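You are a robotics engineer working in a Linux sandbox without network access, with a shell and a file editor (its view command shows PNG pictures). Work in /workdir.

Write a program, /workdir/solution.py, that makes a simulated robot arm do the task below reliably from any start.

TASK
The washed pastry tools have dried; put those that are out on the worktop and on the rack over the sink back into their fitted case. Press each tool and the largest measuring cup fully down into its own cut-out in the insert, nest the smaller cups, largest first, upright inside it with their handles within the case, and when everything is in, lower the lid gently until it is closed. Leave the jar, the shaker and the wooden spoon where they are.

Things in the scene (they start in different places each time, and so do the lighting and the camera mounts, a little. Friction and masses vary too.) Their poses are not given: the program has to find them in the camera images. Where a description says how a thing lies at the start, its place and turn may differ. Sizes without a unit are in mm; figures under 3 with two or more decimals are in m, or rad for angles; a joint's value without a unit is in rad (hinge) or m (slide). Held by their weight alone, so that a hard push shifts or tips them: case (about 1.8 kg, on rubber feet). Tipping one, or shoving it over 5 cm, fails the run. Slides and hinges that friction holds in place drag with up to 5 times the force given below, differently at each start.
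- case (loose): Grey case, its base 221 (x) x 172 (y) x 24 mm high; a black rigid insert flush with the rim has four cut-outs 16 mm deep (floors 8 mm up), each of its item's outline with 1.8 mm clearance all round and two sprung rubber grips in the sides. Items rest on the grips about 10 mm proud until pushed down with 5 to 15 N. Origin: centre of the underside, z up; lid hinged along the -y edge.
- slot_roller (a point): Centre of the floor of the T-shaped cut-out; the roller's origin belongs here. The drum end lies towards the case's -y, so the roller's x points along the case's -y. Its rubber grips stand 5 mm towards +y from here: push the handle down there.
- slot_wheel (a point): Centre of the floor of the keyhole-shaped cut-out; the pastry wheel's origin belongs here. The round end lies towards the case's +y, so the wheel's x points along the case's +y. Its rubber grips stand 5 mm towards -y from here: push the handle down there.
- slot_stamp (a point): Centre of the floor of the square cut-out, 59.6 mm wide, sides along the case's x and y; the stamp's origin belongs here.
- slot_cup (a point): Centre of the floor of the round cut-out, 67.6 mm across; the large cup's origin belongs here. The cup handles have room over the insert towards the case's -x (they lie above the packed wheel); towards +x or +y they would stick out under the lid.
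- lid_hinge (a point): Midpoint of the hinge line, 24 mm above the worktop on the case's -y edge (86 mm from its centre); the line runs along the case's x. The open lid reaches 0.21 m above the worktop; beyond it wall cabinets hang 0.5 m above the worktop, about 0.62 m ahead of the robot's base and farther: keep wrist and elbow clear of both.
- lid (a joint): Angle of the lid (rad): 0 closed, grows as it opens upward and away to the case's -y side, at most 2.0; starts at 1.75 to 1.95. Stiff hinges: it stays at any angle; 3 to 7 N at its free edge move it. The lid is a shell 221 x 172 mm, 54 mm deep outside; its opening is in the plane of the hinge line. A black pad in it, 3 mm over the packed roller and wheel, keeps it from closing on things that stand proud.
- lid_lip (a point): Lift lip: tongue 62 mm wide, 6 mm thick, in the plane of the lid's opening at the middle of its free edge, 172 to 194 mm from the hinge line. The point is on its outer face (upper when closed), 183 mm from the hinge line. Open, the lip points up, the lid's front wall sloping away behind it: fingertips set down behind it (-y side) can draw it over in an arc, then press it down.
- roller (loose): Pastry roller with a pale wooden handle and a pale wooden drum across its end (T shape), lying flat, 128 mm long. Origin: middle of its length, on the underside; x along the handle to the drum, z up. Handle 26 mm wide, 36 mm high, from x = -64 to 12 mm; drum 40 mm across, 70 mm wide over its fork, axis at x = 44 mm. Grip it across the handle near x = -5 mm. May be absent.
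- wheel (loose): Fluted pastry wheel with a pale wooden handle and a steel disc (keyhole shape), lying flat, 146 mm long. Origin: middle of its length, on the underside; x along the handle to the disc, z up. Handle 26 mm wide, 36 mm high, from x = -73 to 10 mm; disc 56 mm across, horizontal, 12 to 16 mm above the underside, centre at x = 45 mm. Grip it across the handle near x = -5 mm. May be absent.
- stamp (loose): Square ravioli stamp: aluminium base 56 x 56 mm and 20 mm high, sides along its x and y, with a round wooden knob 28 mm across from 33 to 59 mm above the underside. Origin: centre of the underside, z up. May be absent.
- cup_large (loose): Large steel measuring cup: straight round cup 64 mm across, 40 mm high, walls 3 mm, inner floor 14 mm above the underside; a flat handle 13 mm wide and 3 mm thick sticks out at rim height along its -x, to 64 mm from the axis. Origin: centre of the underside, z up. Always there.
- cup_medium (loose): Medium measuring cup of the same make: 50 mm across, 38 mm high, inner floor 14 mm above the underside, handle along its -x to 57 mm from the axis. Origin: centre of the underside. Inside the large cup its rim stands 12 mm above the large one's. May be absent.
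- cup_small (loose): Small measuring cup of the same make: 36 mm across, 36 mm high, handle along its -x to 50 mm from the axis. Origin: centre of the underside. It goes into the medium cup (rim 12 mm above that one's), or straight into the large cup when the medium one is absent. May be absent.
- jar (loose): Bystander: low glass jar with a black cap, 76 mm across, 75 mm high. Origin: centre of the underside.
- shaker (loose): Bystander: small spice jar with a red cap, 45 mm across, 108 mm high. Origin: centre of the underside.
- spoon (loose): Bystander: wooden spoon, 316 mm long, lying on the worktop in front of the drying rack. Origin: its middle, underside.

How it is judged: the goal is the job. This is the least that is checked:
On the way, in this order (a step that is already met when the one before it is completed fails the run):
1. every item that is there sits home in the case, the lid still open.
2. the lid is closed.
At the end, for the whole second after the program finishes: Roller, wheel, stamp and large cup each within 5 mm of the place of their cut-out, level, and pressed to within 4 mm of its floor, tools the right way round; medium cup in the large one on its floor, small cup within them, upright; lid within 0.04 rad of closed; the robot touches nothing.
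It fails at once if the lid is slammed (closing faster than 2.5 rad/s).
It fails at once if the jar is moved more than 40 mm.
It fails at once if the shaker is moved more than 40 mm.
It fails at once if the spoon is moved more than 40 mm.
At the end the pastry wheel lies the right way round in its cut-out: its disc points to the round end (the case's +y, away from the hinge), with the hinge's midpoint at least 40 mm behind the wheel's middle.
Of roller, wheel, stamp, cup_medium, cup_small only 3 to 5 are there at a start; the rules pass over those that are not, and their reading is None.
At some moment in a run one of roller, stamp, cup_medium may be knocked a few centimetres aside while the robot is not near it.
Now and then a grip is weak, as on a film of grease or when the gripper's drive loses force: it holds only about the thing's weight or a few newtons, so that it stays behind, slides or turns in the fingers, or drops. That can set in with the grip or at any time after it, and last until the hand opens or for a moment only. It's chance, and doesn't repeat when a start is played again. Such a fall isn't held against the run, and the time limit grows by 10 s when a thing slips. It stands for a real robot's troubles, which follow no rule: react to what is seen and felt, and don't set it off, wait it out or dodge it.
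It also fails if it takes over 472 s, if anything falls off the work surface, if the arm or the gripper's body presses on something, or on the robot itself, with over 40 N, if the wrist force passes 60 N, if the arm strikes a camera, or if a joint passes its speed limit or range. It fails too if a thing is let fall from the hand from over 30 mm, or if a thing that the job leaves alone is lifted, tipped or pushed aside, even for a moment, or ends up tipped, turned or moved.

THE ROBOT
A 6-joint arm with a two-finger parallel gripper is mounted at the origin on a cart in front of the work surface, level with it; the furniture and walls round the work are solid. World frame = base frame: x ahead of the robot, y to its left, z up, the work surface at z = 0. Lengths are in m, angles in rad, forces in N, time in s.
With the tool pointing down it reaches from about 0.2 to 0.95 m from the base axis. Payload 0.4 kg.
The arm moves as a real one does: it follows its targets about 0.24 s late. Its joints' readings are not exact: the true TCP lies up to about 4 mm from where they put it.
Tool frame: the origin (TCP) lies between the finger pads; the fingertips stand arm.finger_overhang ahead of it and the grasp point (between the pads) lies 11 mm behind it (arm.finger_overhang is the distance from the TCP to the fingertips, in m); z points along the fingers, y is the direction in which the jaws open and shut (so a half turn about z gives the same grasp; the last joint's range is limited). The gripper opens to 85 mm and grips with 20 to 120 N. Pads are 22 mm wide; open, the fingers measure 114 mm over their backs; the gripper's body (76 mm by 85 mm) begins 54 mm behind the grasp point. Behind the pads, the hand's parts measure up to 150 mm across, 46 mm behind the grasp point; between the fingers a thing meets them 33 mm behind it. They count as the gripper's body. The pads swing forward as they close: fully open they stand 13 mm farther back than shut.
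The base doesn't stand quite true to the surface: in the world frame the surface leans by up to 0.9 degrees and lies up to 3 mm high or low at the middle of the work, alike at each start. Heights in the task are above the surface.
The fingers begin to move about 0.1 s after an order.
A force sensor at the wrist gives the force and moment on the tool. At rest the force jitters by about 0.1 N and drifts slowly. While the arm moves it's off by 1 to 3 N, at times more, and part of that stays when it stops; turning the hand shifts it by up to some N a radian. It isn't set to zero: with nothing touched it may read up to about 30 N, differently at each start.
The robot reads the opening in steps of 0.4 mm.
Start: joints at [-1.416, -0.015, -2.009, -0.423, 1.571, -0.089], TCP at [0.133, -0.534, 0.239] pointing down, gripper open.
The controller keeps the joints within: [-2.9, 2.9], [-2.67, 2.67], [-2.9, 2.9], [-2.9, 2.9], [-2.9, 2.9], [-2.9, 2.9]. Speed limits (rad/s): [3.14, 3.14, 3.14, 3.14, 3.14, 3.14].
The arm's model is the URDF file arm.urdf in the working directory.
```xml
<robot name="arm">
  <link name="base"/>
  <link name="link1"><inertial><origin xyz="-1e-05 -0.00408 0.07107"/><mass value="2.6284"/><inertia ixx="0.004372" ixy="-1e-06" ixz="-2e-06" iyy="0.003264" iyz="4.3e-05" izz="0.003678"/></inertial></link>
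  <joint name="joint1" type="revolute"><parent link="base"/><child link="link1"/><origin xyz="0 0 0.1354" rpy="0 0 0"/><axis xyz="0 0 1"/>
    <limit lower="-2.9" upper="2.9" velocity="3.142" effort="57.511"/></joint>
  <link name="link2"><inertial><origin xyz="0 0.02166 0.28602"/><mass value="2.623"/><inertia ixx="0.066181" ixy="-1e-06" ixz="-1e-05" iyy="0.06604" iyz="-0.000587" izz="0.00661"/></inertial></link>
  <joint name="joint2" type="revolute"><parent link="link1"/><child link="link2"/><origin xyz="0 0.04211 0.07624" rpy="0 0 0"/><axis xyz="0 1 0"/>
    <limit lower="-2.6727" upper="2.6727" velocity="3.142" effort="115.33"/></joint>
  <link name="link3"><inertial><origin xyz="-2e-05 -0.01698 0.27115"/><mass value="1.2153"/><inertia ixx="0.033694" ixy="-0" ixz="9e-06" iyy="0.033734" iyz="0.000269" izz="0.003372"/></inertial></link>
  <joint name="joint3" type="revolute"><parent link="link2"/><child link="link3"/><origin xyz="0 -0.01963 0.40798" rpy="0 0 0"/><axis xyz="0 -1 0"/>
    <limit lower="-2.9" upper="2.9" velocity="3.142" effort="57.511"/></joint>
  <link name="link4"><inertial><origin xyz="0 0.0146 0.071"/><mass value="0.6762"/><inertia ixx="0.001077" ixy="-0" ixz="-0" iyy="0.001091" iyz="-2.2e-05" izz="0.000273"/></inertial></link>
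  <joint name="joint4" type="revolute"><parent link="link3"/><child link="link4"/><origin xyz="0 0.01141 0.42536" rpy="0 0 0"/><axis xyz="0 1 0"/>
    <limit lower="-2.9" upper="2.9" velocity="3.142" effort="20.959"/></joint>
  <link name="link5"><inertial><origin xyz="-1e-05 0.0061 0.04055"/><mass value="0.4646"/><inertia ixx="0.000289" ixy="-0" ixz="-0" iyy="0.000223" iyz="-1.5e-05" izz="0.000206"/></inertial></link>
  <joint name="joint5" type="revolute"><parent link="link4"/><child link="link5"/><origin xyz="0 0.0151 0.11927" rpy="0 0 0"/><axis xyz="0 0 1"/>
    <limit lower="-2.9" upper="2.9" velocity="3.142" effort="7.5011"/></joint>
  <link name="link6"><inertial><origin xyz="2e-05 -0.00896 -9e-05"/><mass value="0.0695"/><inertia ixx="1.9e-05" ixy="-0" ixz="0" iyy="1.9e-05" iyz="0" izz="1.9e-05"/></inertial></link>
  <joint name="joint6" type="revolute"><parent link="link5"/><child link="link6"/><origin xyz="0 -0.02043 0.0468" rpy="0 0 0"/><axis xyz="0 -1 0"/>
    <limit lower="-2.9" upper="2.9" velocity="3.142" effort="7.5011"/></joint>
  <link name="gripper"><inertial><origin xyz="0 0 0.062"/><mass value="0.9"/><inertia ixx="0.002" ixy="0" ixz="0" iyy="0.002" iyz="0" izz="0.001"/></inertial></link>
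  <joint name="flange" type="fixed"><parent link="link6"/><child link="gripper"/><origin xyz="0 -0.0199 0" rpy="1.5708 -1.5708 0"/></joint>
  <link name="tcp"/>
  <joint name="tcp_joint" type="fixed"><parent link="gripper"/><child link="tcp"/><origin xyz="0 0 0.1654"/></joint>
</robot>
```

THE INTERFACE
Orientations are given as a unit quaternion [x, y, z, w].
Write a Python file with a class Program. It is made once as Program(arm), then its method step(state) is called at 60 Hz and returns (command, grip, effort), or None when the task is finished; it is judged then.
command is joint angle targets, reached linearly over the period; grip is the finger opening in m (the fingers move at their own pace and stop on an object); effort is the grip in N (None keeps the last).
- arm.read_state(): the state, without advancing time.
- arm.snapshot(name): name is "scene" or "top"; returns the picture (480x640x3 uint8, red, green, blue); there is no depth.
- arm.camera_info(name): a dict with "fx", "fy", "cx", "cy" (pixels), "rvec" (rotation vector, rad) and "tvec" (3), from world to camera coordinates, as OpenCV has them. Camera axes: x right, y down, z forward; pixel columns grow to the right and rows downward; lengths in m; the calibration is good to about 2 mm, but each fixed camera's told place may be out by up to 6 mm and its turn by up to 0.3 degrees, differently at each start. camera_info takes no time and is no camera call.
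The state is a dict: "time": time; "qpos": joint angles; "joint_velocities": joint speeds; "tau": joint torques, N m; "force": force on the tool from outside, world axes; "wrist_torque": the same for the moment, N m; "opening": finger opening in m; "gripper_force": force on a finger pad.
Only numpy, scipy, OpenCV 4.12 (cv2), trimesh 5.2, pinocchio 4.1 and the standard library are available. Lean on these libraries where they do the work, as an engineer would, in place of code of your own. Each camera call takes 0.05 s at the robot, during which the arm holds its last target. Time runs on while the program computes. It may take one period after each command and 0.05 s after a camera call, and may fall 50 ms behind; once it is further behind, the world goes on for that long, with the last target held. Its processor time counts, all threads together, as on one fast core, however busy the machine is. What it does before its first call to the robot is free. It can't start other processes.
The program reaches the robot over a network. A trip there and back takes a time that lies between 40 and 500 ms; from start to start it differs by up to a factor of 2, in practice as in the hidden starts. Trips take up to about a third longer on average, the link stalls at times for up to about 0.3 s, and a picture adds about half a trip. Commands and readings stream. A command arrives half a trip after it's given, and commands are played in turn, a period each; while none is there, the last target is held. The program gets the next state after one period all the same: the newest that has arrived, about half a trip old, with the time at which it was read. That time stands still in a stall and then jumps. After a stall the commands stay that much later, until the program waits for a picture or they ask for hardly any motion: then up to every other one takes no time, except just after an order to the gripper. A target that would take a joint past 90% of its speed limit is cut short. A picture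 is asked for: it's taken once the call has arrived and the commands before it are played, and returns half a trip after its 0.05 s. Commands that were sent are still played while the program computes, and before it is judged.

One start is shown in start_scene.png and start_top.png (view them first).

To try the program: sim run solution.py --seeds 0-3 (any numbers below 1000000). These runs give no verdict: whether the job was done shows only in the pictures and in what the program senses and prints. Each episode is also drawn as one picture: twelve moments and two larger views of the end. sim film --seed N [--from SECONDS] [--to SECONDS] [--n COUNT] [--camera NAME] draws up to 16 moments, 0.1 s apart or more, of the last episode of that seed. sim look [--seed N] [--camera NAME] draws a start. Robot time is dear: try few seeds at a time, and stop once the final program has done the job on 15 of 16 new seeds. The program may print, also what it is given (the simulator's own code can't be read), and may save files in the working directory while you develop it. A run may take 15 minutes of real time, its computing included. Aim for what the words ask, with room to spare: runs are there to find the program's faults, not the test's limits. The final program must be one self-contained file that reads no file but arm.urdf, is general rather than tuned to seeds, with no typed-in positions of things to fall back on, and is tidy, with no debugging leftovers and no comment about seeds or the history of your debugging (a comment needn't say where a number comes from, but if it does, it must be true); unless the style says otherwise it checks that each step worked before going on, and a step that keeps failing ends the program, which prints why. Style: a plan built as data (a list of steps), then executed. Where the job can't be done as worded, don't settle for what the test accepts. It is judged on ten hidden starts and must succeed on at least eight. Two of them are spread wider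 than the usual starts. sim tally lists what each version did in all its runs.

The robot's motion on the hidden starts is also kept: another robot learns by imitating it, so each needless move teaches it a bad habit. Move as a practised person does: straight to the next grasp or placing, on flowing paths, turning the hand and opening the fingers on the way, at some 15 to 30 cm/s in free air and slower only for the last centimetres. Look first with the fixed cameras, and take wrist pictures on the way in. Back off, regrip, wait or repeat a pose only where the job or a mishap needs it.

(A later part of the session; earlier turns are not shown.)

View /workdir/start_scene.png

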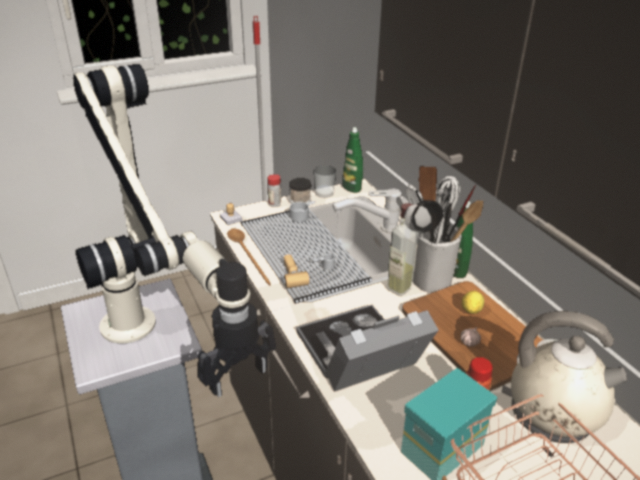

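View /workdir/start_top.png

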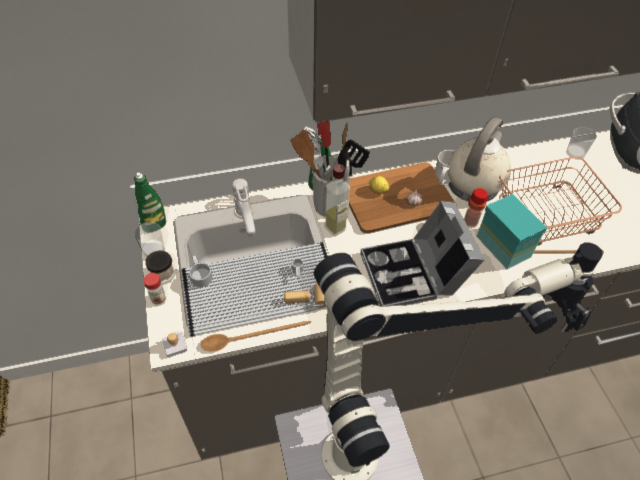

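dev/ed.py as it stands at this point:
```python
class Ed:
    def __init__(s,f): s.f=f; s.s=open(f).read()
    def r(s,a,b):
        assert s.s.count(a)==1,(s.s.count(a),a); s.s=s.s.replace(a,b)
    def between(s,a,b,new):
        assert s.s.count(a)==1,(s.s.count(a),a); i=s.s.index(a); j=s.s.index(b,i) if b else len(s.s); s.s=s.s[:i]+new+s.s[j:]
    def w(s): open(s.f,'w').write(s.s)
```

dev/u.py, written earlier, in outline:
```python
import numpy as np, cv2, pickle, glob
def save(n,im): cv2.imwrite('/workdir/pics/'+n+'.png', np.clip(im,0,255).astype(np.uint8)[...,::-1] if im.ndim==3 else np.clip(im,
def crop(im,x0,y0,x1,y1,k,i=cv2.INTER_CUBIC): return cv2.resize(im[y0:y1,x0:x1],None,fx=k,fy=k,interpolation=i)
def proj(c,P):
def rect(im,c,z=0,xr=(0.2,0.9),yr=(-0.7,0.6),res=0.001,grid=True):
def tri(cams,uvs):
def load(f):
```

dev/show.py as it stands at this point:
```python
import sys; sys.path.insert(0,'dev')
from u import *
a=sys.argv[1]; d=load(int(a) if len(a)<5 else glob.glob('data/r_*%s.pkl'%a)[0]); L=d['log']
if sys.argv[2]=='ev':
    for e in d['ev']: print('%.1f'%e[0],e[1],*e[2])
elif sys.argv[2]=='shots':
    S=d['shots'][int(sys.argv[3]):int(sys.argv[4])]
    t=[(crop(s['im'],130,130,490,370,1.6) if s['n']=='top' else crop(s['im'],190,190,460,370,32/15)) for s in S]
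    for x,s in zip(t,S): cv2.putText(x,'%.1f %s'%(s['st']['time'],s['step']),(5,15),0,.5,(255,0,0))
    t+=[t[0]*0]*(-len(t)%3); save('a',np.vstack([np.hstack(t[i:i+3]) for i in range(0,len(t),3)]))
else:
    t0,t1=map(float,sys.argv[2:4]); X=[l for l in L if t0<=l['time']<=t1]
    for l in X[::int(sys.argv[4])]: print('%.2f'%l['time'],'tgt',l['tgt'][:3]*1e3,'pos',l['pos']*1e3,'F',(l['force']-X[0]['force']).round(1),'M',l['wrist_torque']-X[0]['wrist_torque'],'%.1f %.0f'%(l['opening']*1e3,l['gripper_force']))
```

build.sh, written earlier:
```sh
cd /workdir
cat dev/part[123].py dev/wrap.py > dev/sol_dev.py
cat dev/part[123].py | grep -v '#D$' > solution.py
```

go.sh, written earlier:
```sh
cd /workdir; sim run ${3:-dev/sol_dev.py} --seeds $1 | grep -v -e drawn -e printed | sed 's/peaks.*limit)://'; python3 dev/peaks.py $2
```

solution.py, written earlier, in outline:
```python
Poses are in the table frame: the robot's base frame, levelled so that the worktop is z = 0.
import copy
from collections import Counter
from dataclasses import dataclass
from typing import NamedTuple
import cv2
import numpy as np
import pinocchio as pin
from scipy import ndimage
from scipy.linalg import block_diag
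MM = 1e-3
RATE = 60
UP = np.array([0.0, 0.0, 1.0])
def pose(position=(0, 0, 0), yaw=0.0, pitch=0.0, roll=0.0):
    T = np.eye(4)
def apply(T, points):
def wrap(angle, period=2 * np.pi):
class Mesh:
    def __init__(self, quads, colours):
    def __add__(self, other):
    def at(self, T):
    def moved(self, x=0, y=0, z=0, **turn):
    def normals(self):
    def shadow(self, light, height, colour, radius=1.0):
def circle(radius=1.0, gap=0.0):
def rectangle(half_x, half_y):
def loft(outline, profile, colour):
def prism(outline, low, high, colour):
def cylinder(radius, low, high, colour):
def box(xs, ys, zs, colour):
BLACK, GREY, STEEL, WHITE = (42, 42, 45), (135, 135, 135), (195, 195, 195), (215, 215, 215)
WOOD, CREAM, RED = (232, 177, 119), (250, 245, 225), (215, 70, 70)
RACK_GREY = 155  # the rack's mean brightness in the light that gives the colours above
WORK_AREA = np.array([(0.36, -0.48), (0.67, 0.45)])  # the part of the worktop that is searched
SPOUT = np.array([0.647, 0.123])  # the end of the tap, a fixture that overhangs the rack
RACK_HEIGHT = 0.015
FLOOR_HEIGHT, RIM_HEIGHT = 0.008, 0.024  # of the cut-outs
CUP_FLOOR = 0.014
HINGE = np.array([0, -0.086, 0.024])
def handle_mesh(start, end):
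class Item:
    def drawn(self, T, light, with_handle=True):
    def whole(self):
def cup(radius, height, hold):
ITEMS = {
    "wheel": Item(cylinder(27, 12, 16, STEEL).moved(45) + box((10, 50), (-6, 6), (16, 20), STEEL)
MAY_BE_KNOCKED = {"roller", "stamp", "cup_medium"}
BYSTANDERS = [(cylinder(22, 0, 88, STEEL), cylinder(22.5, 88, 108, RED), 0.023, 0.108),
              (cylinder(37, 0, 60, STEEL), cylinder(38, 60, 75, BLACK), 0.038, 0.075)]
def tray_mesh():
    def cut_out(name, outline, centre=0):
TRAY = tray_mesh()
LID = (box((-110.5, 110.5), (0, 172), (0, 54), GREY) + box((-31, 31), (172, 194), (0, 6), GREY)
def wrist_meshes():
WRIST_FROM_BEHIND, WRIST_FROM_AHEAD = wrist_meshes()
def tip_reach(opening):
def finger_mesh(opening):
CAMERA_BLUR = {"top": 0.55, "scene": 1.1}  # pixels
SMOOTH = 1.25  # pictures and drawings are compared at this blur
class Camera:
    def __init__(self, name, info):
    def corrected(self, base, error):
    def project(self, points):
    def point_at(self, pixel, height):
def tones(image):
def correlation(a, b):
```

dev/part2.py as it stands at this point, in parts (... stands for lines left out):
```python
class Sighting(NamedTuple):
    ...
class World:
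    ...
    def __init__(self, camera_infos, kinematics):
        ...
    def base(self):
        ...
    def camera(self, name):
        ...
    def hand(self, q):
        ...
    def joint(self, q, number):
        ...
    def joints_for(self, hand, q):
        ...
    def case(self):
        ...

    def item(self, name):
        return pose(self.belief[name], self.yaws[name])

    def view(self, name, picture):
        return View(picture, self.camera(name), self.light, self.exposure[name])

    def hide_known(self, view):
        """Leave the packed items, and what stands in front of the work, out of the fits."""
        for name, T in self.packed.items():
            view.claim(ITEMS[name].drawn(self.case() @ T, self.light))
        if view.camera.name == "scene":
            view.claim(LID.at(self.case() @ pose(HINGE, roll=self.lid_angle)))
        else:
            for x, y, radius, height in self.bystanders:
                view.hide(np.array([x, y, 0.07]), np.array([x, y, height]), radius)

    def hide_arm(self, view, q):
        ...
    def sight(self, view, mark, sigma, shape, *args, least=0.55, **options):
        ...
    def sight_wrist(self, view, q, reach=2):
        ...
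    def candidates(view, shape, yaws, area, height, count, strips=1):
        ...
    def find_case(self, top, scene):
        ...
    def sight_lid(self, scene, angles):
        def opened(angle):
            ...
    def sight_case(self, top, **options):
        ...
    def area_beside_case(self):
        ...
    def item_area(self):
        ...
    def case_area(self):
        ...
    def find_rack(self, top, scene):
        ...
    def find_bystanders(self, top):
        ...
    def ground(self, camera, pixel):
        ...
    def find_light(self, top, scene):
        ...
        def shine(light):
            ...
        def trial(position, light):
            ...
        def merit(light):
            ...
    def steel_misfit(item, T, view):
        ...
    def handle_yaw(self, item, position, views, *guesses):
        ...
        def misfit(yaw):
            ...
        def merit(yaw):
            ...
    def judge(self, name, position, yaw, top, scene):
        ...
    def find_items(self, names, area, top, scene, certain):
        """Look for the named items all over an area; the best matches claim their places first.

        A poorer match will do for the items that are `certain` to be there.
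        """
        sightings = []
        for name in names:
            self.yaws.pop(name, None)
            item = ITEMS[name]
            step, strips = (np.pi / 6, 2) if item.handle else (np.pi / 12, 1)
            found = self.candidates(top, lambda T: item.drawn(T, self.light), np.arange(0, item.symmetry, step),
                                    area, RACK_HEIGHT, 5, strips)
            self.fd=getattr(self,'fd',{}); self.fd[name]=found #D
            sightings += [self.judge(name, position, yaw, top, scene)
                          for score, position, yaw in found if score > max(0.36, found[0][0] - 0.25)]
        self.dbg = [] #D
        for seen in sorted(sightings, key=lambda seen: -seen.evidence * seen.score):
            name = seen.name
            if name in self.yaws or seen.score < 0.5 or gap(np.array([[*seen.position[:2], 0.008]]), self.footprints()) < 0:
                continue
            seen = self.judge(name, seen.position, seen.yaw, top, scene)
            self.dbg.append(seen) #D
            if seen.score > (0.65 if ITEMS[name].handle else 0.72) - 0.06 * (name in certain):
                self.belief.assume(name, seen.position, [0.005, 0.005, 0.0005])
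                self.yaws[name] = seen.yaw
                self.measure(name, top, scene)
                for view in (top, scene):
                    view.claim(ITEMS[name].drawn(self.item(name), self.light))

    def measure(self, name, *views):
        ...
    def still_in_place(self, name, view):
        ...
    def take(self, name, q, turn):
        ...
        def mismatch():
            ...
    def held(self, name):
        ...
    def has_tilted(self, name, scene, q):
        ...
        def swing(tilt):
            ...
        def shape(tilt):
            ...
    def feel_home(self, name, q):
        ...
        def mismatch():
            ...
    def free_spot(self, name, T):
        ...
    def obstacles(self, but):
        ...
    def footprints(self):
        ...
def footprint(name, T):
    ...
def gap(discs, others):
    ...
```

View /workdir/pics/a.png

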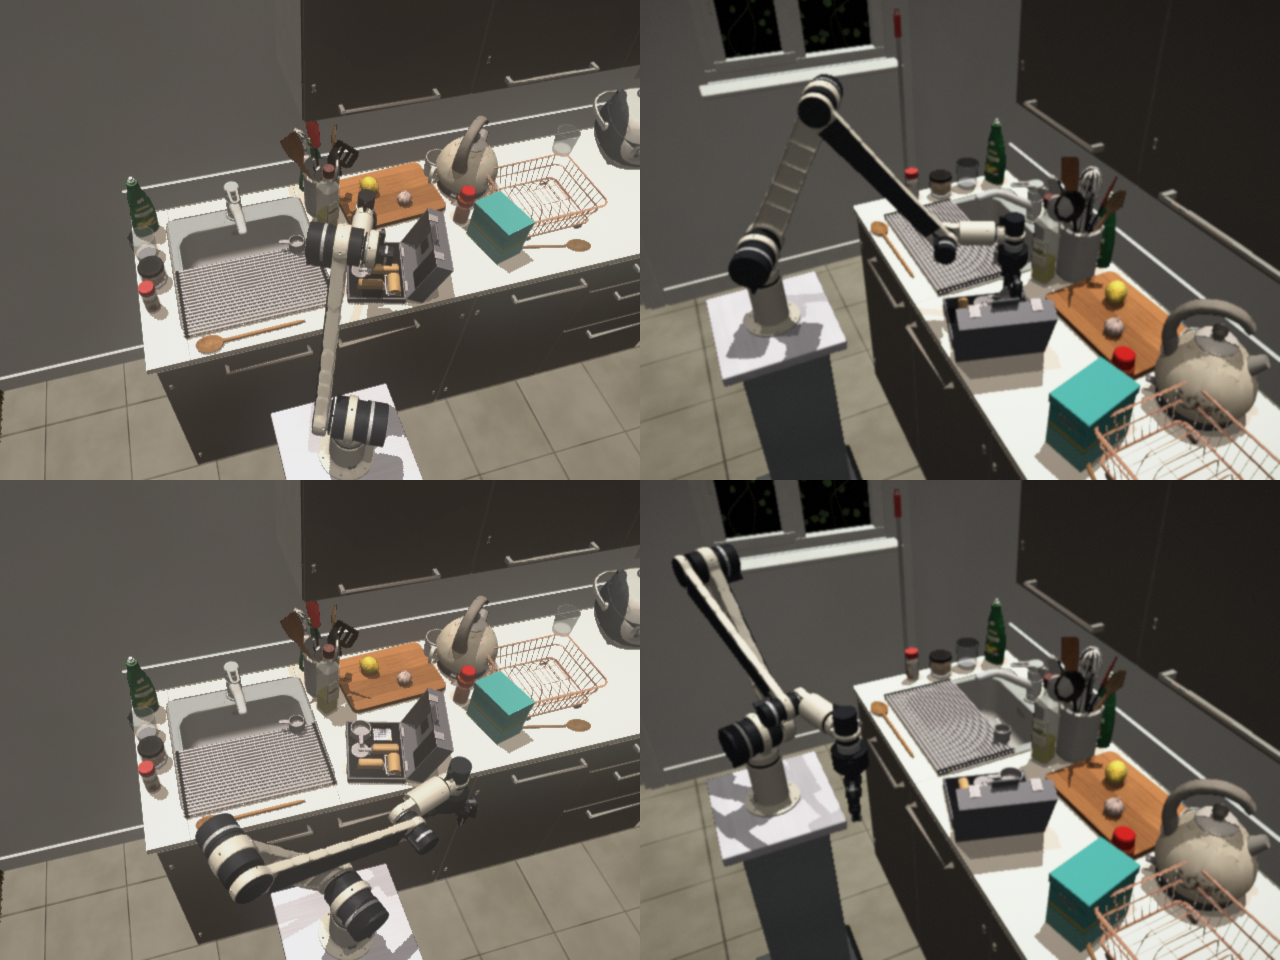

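```bash
cd /workdir && python3 - <<'E'
import sys; sys.path.insert(0,'dev')
from ed import Ed
e=Ed('dev/part2.py')
e.r("        view.hide(apply(elbow, (0, -0.01, 0)), apply(elbow, (0, 0.085, 0)), 0.058)\n","        view.claim(cylinder(52, -45, 112, BLACK).at(elbow @ pose(roll=-np.pi / 2)))\n")
e.w()
E
sh dev/build.sh; cat > dev/mask.py <<'E'
import sys; sys.path.insert(0,'/workdir/dev'); sys.path.insert(0,'.')
from u import *
import solution as P
d=load(glob.glob('data/r_*93639.pkl')[0])
S=[s for s in d['shots'] if s['step'][0]=='check']
out=[]
for s in S[:2]+S[-4:-2]:
    w=P.World(d['cam'],P.Kinematics()); w.__dict__.update(s['world']); w.belief.__dict__.update(s['belief'])
    v=w.view(s['n'],s['im']); w.hide_arm(v,np.array(s['st']['qpos']))
    im=s['im'].copy(); cv2.drawContours(im,cv2.findContours(v.hidden,cv2.RETR_LIST,1)[0],-1,(255,0,0),1)
    out.append(crop(im,170,140,470,365,2))
save('a',np.vstack([np.hstack(out[:2]),np.hstack(out[2:])]))
E
python3 dev/mask.py
```

View /workdir/pics/a.png

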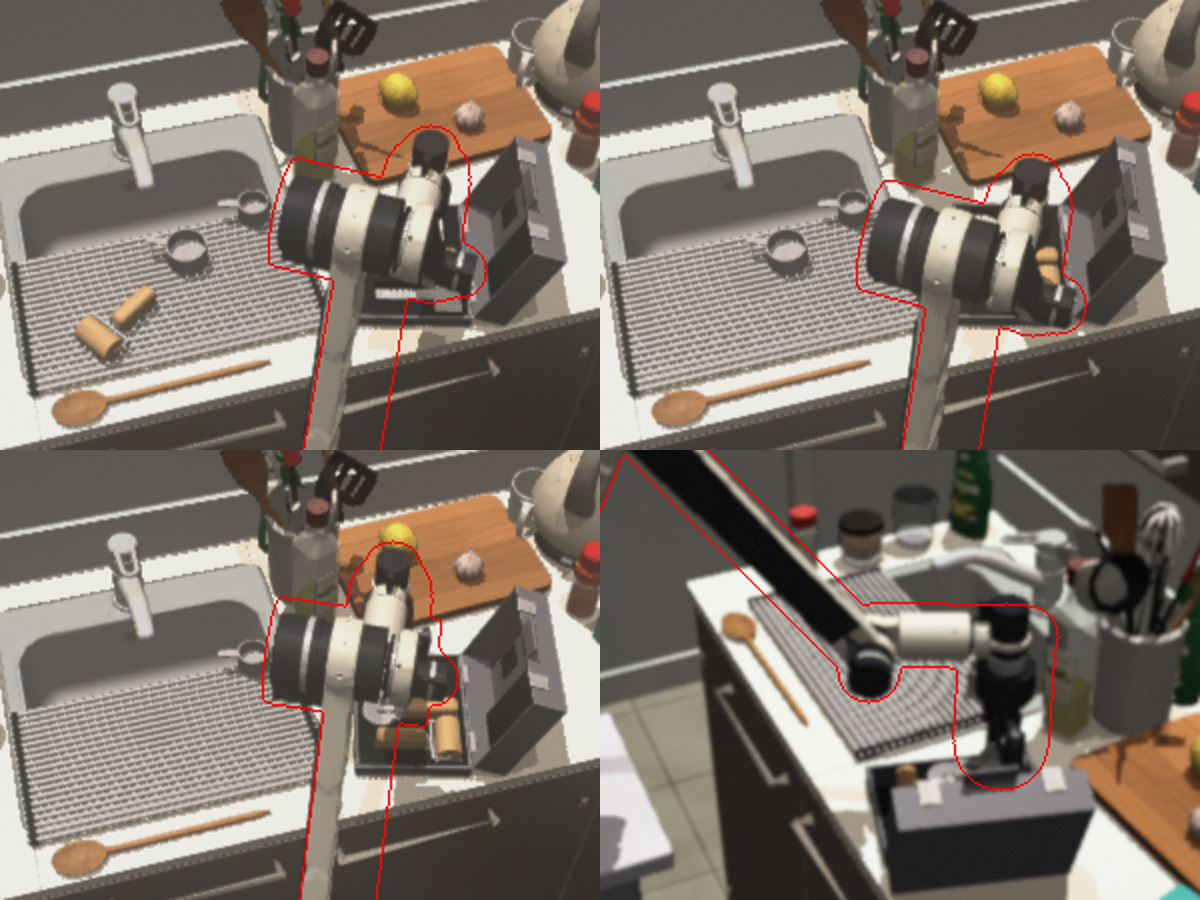

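```bash
cd /workdir && python3 - <<'E'
import sys; sys.path.insert(0,'dev')
from ed import Ed
e=Ed('dev/part2.py'); e.r("cylinder(52, -45, 112, BLACK)","cylinder(50, -45, 109, BLACK)"); e.w()
e=Ed('dev/part3.py')
e.r('''                self.plan = [*mishap.recovery, Step("make_plan")]
''','''                self.plan = [*mishap.recovery, Step("make_plan")]
        print(f"Packed {', '.join(self.world.packed)}; the lid is shut.")
''')
e.r('''print(f"{step.action} {step.item or ''}: {mishap}")''','''print(f"{' '.join(filter(None, step))}: {mishap}")''')
e.w()
E
sh dev/build.sh; python3 -m pyflakes solution.py; awk 'length>120{print FILENAME":"FNR": "length}' solution.py; sh dev/go.sh 103-106 4
```

```text
solution.py:414: 121
solution.py:743: 124
solution.py:1398: 121
seed 103: ran (60.13 s, 2.27 s of it while the program computed)
   {'wrist_N': 39.85, 'joint_speed': 0.55}
    data/r_17992232555838.pkl
    1.4 case [ 0.498 -0.299  0.   ] 0.027 1.929 [0.   0.15] [('roller', 0.89), ('wheel', 0.91), ('cup_large', 0.94), ('cup_medium', 0.94), ('cup_small', 0.53), ('cup_small', 0.52)]
    15.3 pressed wheel -0.531 [-6.083  3.666 19.287] 8.538
    27.7 pressed roller -0.063 [-6.516  4.652 19.207] 8.347
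    28.0 KNOCK {'cup_medium'} [('cup_medium', 0.83, array([0.493, 0.114, 0.015]))]
    40.1 pressed cup_large -0.79 [-3.974  1.873 19.168] 9.033
    51.0 pressed cup_medium -0.423 [-0.641  0.336  6.002] 0.024
    57.6 lid -1.781 16.226
    Packed wheel, roller, cup_large, cup_medium; the lid is shut.
seed 104: ran (67.71 s, 1.8 s of it while the program computed)
   {'wrist_N': 30.56, 'joint_speed': 0.56}
    data/r_17992232555447.pkl
    1.4 case [ 0.515 -0.26  -0.   ] -0.248 1.828 [ 0.057 -0.093] [('roller', 0.93), ('wheel', 0.88), ('cup_large', 0.95), ('cup_medium', 0.89), ('cup_small', 0.92)]
    10.6 inhand 0.711 0.772 -0.223
    15.7 pressed wheel 0.773 [-2.47   0.468 19.058] 8.179
    25.9 pressed roller -1.274 [-3.041  2.365 19.341] 9.765
    37.0 pressed cup_large -1.617 [-3.507  1.425 19.026] 9.938
    42.6 MISHAP
    carry cup_medium: it stayed behind
    51.1 pressed cup_medium -0.206 [-2.284  0.512  6.302] 0.246
    59.4 pressed cup_small -0.752 [-1.193  0.898  6.372] 0.04
    65.3 lid -1.706 17.308
    Packed wheel, roller, cup_large, cup_medium, cup_small; the lid is shut.
seed 105: ran (68.9 s, 1.82 s of it while the program computed)
   {'wrist_N': 32.27, 'joint_speed': 0.55}
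    data/r_17992232555598.pkl
    1.4 case [ 0.497 -0.249 -0.   ] -0.114 1.829 [0.057 0.093] [('wheel', 0.92), ('stamp', 0.95), ('cup_large', 0.95), ('cup_medium', 0.95), ('cup_small', 0.88)]
    15.9 pressed wheel 0.095 [-5.869  3.523 19.779] 8.669
    28.6 pressed stamp 0.116 [-3.423  1.935 19.293] 8.822
    40.0 pressed cup_large -0.563 [-2.641  3.252 19.147] 9.459
    50.0 pressed cup_medium 1.092 [-3.987  1.493  6.62 ] 0.128
    60.2 pressed cup_small 1.009 [-0.988  0.39   6.071] 0.046
    66.5 lid 0.475 14.531
    Packed wheel, stamp, cup_large, cup_medium, cup_small; the lid is shut.
seed 106: ran (80.02 s, 2.29 s of it while the program computed)
   {'wrist_N': 37.07, 'joint_speed': 0.56}
    data/r_17992232555070.pkl
    1.4 case [ 0.508 -0.274  0.   ] 0.007 1.756 [-0.438  0.552] [('roller', 0.87), ('wheel', 0.89), ('stamp', 0.9), ('cup_large', 0.85), ('cup_medium', 0.85), ('cup_small', 0.71)]
    16.1 pressed wheel -0.399 [-6.318  3.476 19.498] 8.728
    26.4 pressed roller -0.726 [-6.705  4.313 19.268] 8.408
    39.5 pressed stamp 0.434 [-5.21   2.765 19.459] 8.857
    51.1 pressed cup_large -1.099 [-5.379  2.408 19.804] 8.789
    51.3 grasp cup_medium [ 0.622  0.166  0.048  0.245 -0.12 ] -2.832
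    62.3 pressed cup_medium -0.613 [-0.206 -0.317  6.451] 0.267
    71.6 pressed cup_small -0.376 [-1.664  0.611  6.076] 0.068
    77.6 lid -0.964 14.349
    Packed wheel, roller, stamp, cup_large, cup_medium, cup_small; the lid is shut.
4 run
55070 [('seat', 'wheel', 30), ('seat', 'oller', 36), ('seat', 'stamp', 25), ('seat', 'large', 28), ('seat', 'edium', 7), ('seat', 'small', 13), ('clos', '', 19)]
55447 [('seat', 'wheel', 21), ('seat', 'oller', 31), ('seat', 'large', 21), ('seat', 'edium', 14), ('seat', 'small', 9), ('clos', '', 21)]
55598 [('seat', 'wheel', 31), ('seat', 'stamp', 26), ('seat', 'large', 23), ('seat', 'edium', 21), ('seat', 'small', 14), ('clos', '', 16)]
55838 [('seat', 'wheel', 30), ('seat', 'oller', 37), ('seat', 'large', 26), ('seat', 'edium', 11), ('clos', '', 25)]
```

```bash
cd /workdir && python3 dev/show.py 55070 ev | grep -e measured -e held| cut -c1-150; python3 dev/show.py 55598 ev | grep -e home -e held -e wrist| cut -c1-150; python3 - <<'E'
import sys; sys.path.insert(0,'/workdir/dev')
from u import *
o=[]
for k in ('88213','55838','55070'):
    d=load(glob.glob('data/r_*%s.pkl'%k)[0]); S=d['shots']
    o.append(np.hstack([crop(S[0]['im'],125,205,365,345,3),crop(S[1]['im'],200,160,440,300,3)]))
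save('a',np.vstack(o))
E
```

View /workdir/pics/a.png

```text
1.4 94 measured roller [462.68  19.55  15.03] [(0.88, 4.596), (0.87, 4.598)]
1.4 94 measured wheel [466.09 180.16  15.17] [(0.87, 2.56), (0.92, 2.552)]
1.4 94 measured stamp [415.28 388.08   0.03] [(0.91, 0.642), (0.9, 0.731)]
1.4 94 measured cup_large [572.08 252.    14.82] [(0.85, 2.185), (0.86, 2.147)]
1.4 94 measured cup_medium [623.26 165.74  15.01] [(0.84, 3.106), (0.86, 3.069)]
1.4 94 measured cup_small [609.07  44.28  14.86] [(0.81, 1.342), (0.87, 1.488)]
8.3 281 held [-1.32  0.   -8.98] [-1.32 -0.51 -8.99]
19.9 837 held [ 0.07  0.   -8.65] [ 0.07 -0.8  -8.66]
31.5 1423 held [ 0.43  0.   -8.8 ] [ 0.43 -1.08 -8.81]
44.1 2073 held [-1.39  0.   -3.05] [-1.39 -0.33 -3.05]
55.5 2653 held [-1.2   0.   -6.52] [-1.2  -0.36 -6.53]
65.6 3191 held [ 0.46  0.   -8.1 ] [ 0.46 -1.07 -8.1 ]
1.4 94 wrist top 0.9043808877468109 [-2.69  0.47]
1.4 94 wrist scene 0.921915203332901 [-2.16 -1.12]
7.4 285 wrist top 0.914187878370285 [ 0.6  -0.81]
8.1 292 held [-1.81  0.   -9.21] [-1.81  0.81 -9.21]
10.4 435 wrist scene 0.8903495967388153 [0.49 0.33]
10.4 435 wrist top 0.9210526645183563 [ 0.14 -0.06]
15.9 691 home [-0.12  2.15  0.1 ]
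20.3 918 wrist top 0.9070622324943542 [-0.02 -0.52]
21.0 925 held [-0.71  0.   -8.69] [-0.71  1.08 -8.7 ]
28.6 1347 home [0.18 0.95 0.12]
31.7 1497 wrist top 0.6410898566246033 [-0.11 -0.1 ]
32.4 1504 held [-1.39  0.   -3.33] [-1.39  0.53 -3.34]
40.0 1924 home [ 1.41  1.96 -0.56]
43.3 2085 wrist top 0.8617373108863831 [0.03 0.12]
44.0 2092 held [ 0.68  0.   -5.97] [ 0.68 -0.76 -5.98]
53.1 2607 wrist top 0.9017609655857086 [ 0.06 -0.12]
53.8 2614 held [ 0.3   0.   -7.82] [ 0.3  -0.75 -7.82]
```

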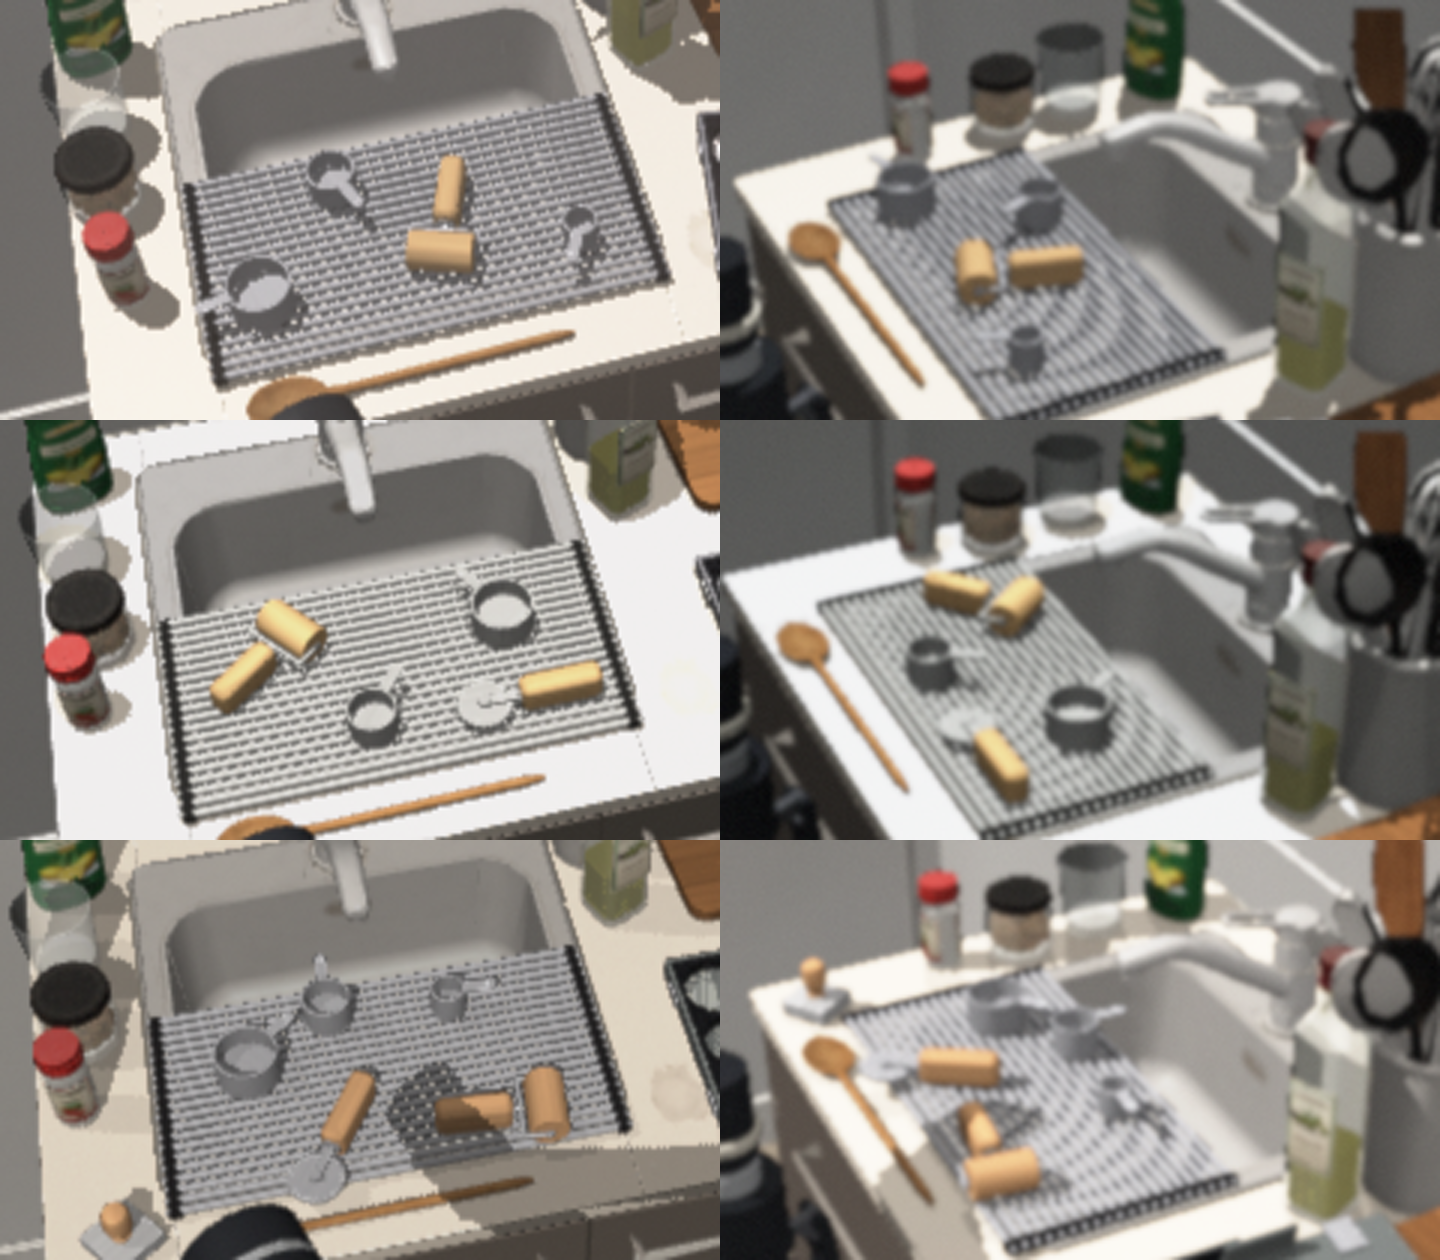

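```bash
cd /workdir && cat dev/tperc.py dev/u.py; nproc
```

```text
import sys,time; sys.path.insert(0,'dev')
from u import *
exec(open('dev/part1.py').read()+open('dev/part2.py').read())
np.set_printoptions(precision=3,suppress=True,linewidth=200)
DD=[pickle.load(open(f,'rb')) for f in sorted(glob.glob('data/p3*'))+sorted(glob.glob('data/p[12]*'))]
K=Kinematics(); tiles=[];W=[]
for i,d in enumerate(DD):
    t=time.process_time(); w=World(d['cam'],K); sh=d['shots'][0]; q=sh['st']['qpos']
    V=[w.view(n,sh['im'][n]) for n in('top','scene')]
    for v in V: w.sight_wrist(v,q,9)
    w.find_case(*V); t1=time.process_time(); w.find_rack(*V); w.find_bystanders(V[0]); w.hide_bystanders(V[0]); w.find_light(*V); t2=time.process_time(); w.find_items(ITEMS,((WORK_AREA[0,0],w.rack[0][1]-.06),WORK_AREA[1]),*V); W.append((w,V,q))
    print(i,'%.1f'%(time.process_time()-t),w.light[:2].round(1),end=' ')
    im=crop(sh['im']['top'],135,225,365,365,2.1)
    for n in ITEMS:
        c=n[4] if 'cup' in n else n[0].upper()
        ss=[s for s in w.dbg if s.name==n]
        print(c+'+-'[n not in w.yaws]+','.join('%.2f'%s.score for s in ss)+('[%.2f]'%max([0]+[f[0] for f in w.fd[n] if np.linalg.norm(f[1]-w.belief[n])<.025]) if n in w.yaws else ''),end=' ')
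        if n in w.yaws:
            uv=(V[0].camera.project(apply(w.item(n),[(0,0,.038),(-.07,0,.038),(-.09,0,.038)]))-[135,225]+.5)*2.1
            cv2.line(im,*[tuple(p) for p in uv[1:].astype(int).tolist()],(255,0,0)); cv2.putText(im,c,tuple(uv[0].astype(int).tolist()),0,.5,(0,0,255))
    print()
    tiles.append(im)
tiles+=[im*0]*(-len(tiles)%4)
for k,n in((0,'a'),(20,'b')): save(n,np.vstack([np.hstack(tiles[i:i+4]) for i in range(k,min(k+20,len(tiles)),4)]))
import numpy as np, cv2, pickle, glob
def save(n,im): cv2.imwrite('/workdir/pics/'+n+'.png', np.clip(im,0,255).astype(np.uint8)[...,::-1] if im.ndim==3 else np.clip(im,0,255).astype(np.uint8))
def crop(im,x0,y0,x1,y1,k,i=cv2.INTER_CUBIC): return cv2.resize(im[y0:y1,x0:x1],None,fx=k,fy=k,interpolation=i)
def proj(c,P):
    R=cv2.Rodrigues(c['rvec'])[0]; X=np.asarray(P)@R.T+c['tvec']
    return np.stack([c['fx']*X[...,0]/X[...,2]+c['cx'],c['fy']*X[...,1]/X[...,2]+c['cy']],-1)
def rect(im,c,z=0,xr=(0.2,0.9),yr=(-0.7,0.6),res=0.001,grid=True):
    X,Y=np.meshgrid(np.arange(xr[1],xr[0],-res),np.arange(yr[1],yr[0],-res),indexing='ij')
    uv=proj(c,np.stack([X,Y,X*0+z],-1)).astype(np.float32)
    o=cv2.remap(im,uv[...,0],uv[...,1],cv2.INTER_CUBIC)
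    if grid:
        for x in np.arange(0.2,0.95,0.1):
            for y in np.arange(-0.7,0.65,0.1):
                p=(int((yr[1]-y)/res),int((xr[1]-x)/res)); cv2.circle(o,p,2,(255,0,0),-1); cv2.putText(o,'%.1f,%.1f'%(x,y),p,0,0.35,(0,0,255))
    return o
def tri(cams,uvs):
    A=0;b=0
    for c,uv in zip(cams,uvs):
        R=cv2.Rodrigues(c['rvec'])[0];o=-R.T@c['tvec'];d=R.T@np.array([(uv[0]-c['cx'])/c['fx'],(uv[1]-c['cy'])/c['fy'],1]);d/=np.linalg.norm(d)
        M=np.eye(3)-np.outer(d,d);A=A+M;b=b+M@o
    return np.linalg.solve(A,b)
def load(f):
    if isinstance(f,int): f=sorted(glob.glob('/workdir/data/r_*'))[f]
    d=dict(log=[],shots=[],ev=[]); h=open(f,'rb')
    while True:
        try: x=pickle.load(h)
        except Exception: return d
        d['cam']=x.pop('cam')
        for k in x: d[k]+=x[k]
np.set_printoptions(precision=2,suppress=True,linewidth=200)
def dbg(*a,**k): pass
4
```

```bash
cd /workdir && python3 - <<'E'
import sys; sys.path.insert(0,'dev')
from ed import Ed
e=Ed('dev/tperc.py')
e.r("hide_bystanders","hide_known"); e.r("WORK_AREA[1]),*V)","WORK_AREA[1]),*V,certain=['cup_large'])")
e.r("K=Kinematics()","""for k in ('93639','89114','88213','55838','55447','55598','55070'):
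    d=load(glob.glob('data/r_*%s.pkl'%k)[0]); S=d['shots']; DD.append(dict(cam=d['cam'],shots=[dict(st=S[1]['st'],im=dict(top=S[0]['im'],scene=S[1]['im']))]))
K=Kinematics()"""); e.w()
e=Ed('dev/part2.py')
e.between("            if name in self.yaws or seen.score < 0.5","            self.dbg.append",'''            taken = gap(np.array([[*seen.position[:2], 0.008]]), self.footprints()) < 0
            if name in self.yaws or seen.score < 0.5 or taken:
                continue
            seen = self.judge(name, seen.position, seen.yaw, top, scene)
            if ITEMS[name].handle and seen.score < 0.8:
                yaw = self.handle_yaw(ITEMS[name], seen.position, (top, scene), seen.yaw)
                seen = self.judge(name, seen.position, yaw, top, scene)
''')
e.w()
E
python3 dev/tperc.py
```

```text
0 3.2 [0.6 0.7] W- R+0.92[0.80] S+0.89[0.78] l+0.86[0.62] m- s+0.86[0.67] 
1 3.4 [-0.  -0.1] W+0.84[0.71] R+0.91[0.75] S+0.94[0.87] l+0.87[0.84] m+0.92[0.76] s+0.92[0.73] 
2 3.4 [-0. -0.] W+0.94[0.73] R+0.90[0.86] S+0.94[0.79] l+0.92[0.78] m+0.93[0.62] s+0.93[0.82] 
3 3.3 [ 0.1 -0.1] W- R+0.91[0.85] S+0.88[0.73] l+0.87[0.67] m-0.34 s+0.81[0.65] 
4 3.0 [ 0.  -0.1] W+0.89[0.75] R-0.12 S- l+0.96[0.85] m+0.93[0.85] s+0.93[0.82] 
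5 3.1 [0.2 0. ] W+0.82[0.78] R-0.23 S+0.90[0.81] l+0.87[0.71] m+0.85[0.83] s- 
6 2.8 [0. 0.] W- R+0.92[0.79] S+0.94[0.77] l+0.94[0.86] m+0.90[0.76] s+0.90[0.71] 
7 3.1 [ 0.1 -0.1] W+0.93[0.73] R+0.93[0.78] S+0.95[0.85] l+0.82[0.70] m+0.94[0.85] s+0.92[0.71] 
8 3.4 [0.2 0. ] W+0.92[0.70] R+0.89[0.84] S+0.91[0.78] l+0.92[0.78] m+0.84[0.66] s+0.86[0.73] 
9 3.6 [-0.3 -1. ] W-0.59,0.59,0.54 R- S+0.85[0.75] l+0.81[0.72] m+0.83[0.75] s+0.80[0.60] 
10 3.2 [-0.   0.1] W+0.90[0.76] R+0.92[0.74] S- l+0.95[0.85] m- s+0.91[0.73] 
11 3.2 [ 0.1 -0.3] W+0.92[0.82] R+0.93[0.73] S+0.94[0.79] l+0.87[0.78] m-0.54 s+0.92[0.70] 
12 3.4 [0.4 1.2] W+0.90[0.67] R+0.91[0.66] S- l+0.85[0.61] m+0.88[0.44] s-0.59,0.56,0.52 
13 2.9 [0.2 0. ] W+0.89[0.62] R- S+0.93[0.79] l+0.96[0.89] m+0.96[0.81] s-0.13 
14 3.3 [0.  0.1] W+0.92[0.70] R+0.91[0.68] S+0.93[0.81] l+0.92[0.79] m- s- 
15 3.5 [1.  0.2] W+0.88[0.74] R-0.32,0.17 S+0.81[0.67] l+0.90[0.74] m+0.88[0.64] s- 
16 3.3 [ 0.1 -0.2] W- R+0.92[0.73] S+0.94[0.83] l+0.95[0.75] m+0.93[0.77] s-0.40 
17 3.6 [-0.1 -0.1] W+0.88[0.77] R+0.92[0.75] S- l+0.91[0.81] m+0.87[0.78] s+0.91[0.75] 
18 3.4 [ 0.2 -0.1] W+0.91[0.69] R+0.93[0.80] S+0.94[0.80] l+0.94[0.79] m+0.86[0.77] s+0.95[0.80] 
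19 3.3 [ 0.1 -0.6] W+0.90[0.80] R-0.22,0.22 S+0.93[0.76] l+0.87[0.81] m- s+0.83[0.77] 
20 3.1 [-0.  -0.1] W+0.94[0.71] R+0.88[0.81] S+0.95[0.83] l+0.93[0.80] m+0.92[0.72] s+0.94[0.77] 
21 2.8 [ 0.1 -0.1] W- R+0.92[0.77] S- l+0.89[0.74] m+0.91[0.77] s+0.92[0.82] 
22 3.4 [ 0.1 -0.4] W+0.89[0.77] R+0.93[0.74] S+0.93[0.78] l+0.89[0.59] m+0.92[0.78] s+0.92[0.78] 
23 3.4 [ 0.1 -0.2] W+0.90[0.77] R+0.89[0.60] S+0.89[0.52] l+0.93[0.70] m- s- 
24 3.2 [0.1 0.2] W+0.95[0.81] R+0.92[0.73] S+0.94[0.76] l+0.93[0.82] m+0.92[0.81] s+0.92[0.78] 
25 3.0 [ 0.1 -0.2] W- R+0.91[0.78] S+0.91[0.79] l+0.89[0.77] m- s+0.90[0.74] 
26 2.8 [0. 0.] W- R+0.86[0.72] S+0.96[0.77] l+0.94[0.83] m+0.89[0.79] s- 
27 3.5 [0.1 0.6] W+0.88[0.75] R+0.93[0.82] S+0.93[0.76] l+0.83[0.66] m-0.47 s+0.86[0.63] 
28 3.1 [0.1 0.1] W+0.93[0.80] R-0.22 S+0.91[0.78] l+0.94[0.85] m+0.93[0.83] s+0.94[0.81] 
29 3.0 [0.1 0. ] W+0.93[0.83] R+0.90[0.72] S+0.92[0.83] l+0.87[0.73] m+0.91[0.63] s+0.93[0.80] 
30 3.2 [-0.  -0.1] W+0.92[0.80] R+0.91[0.76] S- l+0.94[0.82] m- s+0.91[0.73] 
31 3.4 [ 0.1 -0.1] W+0.91[0.72] R+0.92[0.81] S+0.94[0.82] l+0.89[0.74] m+0.67[0.48] s+0.93[0.85] 
32 3.1 [0.  0.1] W+0.88[0.79] R+0.92[0.72] S+0.93[0.79] l+0.92[0.84] m- s+0.89[0.71] 
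33 3.0 [-0.1 -0.2] W+0.94[0.80] R+0.93[0.85] S+0.93[0.77] l+0.91[0.71] m- s+0.89[0.72] 
34 3.2 [0.2 0. ] W+0.86[0.89] R+0.94[0.79] S+0.94[0.82] l+0.93[0.81] m+0.95[0.78] s+0.92[0.71] 
35 3.4 [0.3 0.1] W+0.89[0.60] R+0.90[0.75] S- l+0.88[0.79] m+0.89[0.70] s- 
36 3.1 [-0.  -0.2] W+0.88[0.73] R+0.92[0.80] S+0.96[0.85] l+0.85[0.70] m- s+0.94[0.74] 
37 3.1 [0.2 0.2] W-0.51 R+0.91[0.77] S- l+0.89[0.76] m+0.93[0.76] s+0.90[0.75] 
38 3.3 [0.  0.2] W+0.91[0.86] R+0.89[0.69] S- l+0.94[0.84] m+0.94[0.80] s-0.58,0.54 
39 3.0 [ 0.1 -0.1] W+0.88[0.74] R+0.93[0.86] S- l+0.95[0.74] m+0.89[0.76] s+0.92[0.77] 
40 3.2 [0.1 0.1] W+0.92[0.88] R- S+0.95[0.82] l+0.95[0.89] m+0.95[0.87] s+0.88[0.76] 
41 4.0 [-0.4  0.6] W+0.89[0.76] R+0.87[0.76] S+0.90[0.73] l+0.85[0.65] m+0.85[0.61] s+0.83[0.52]
```

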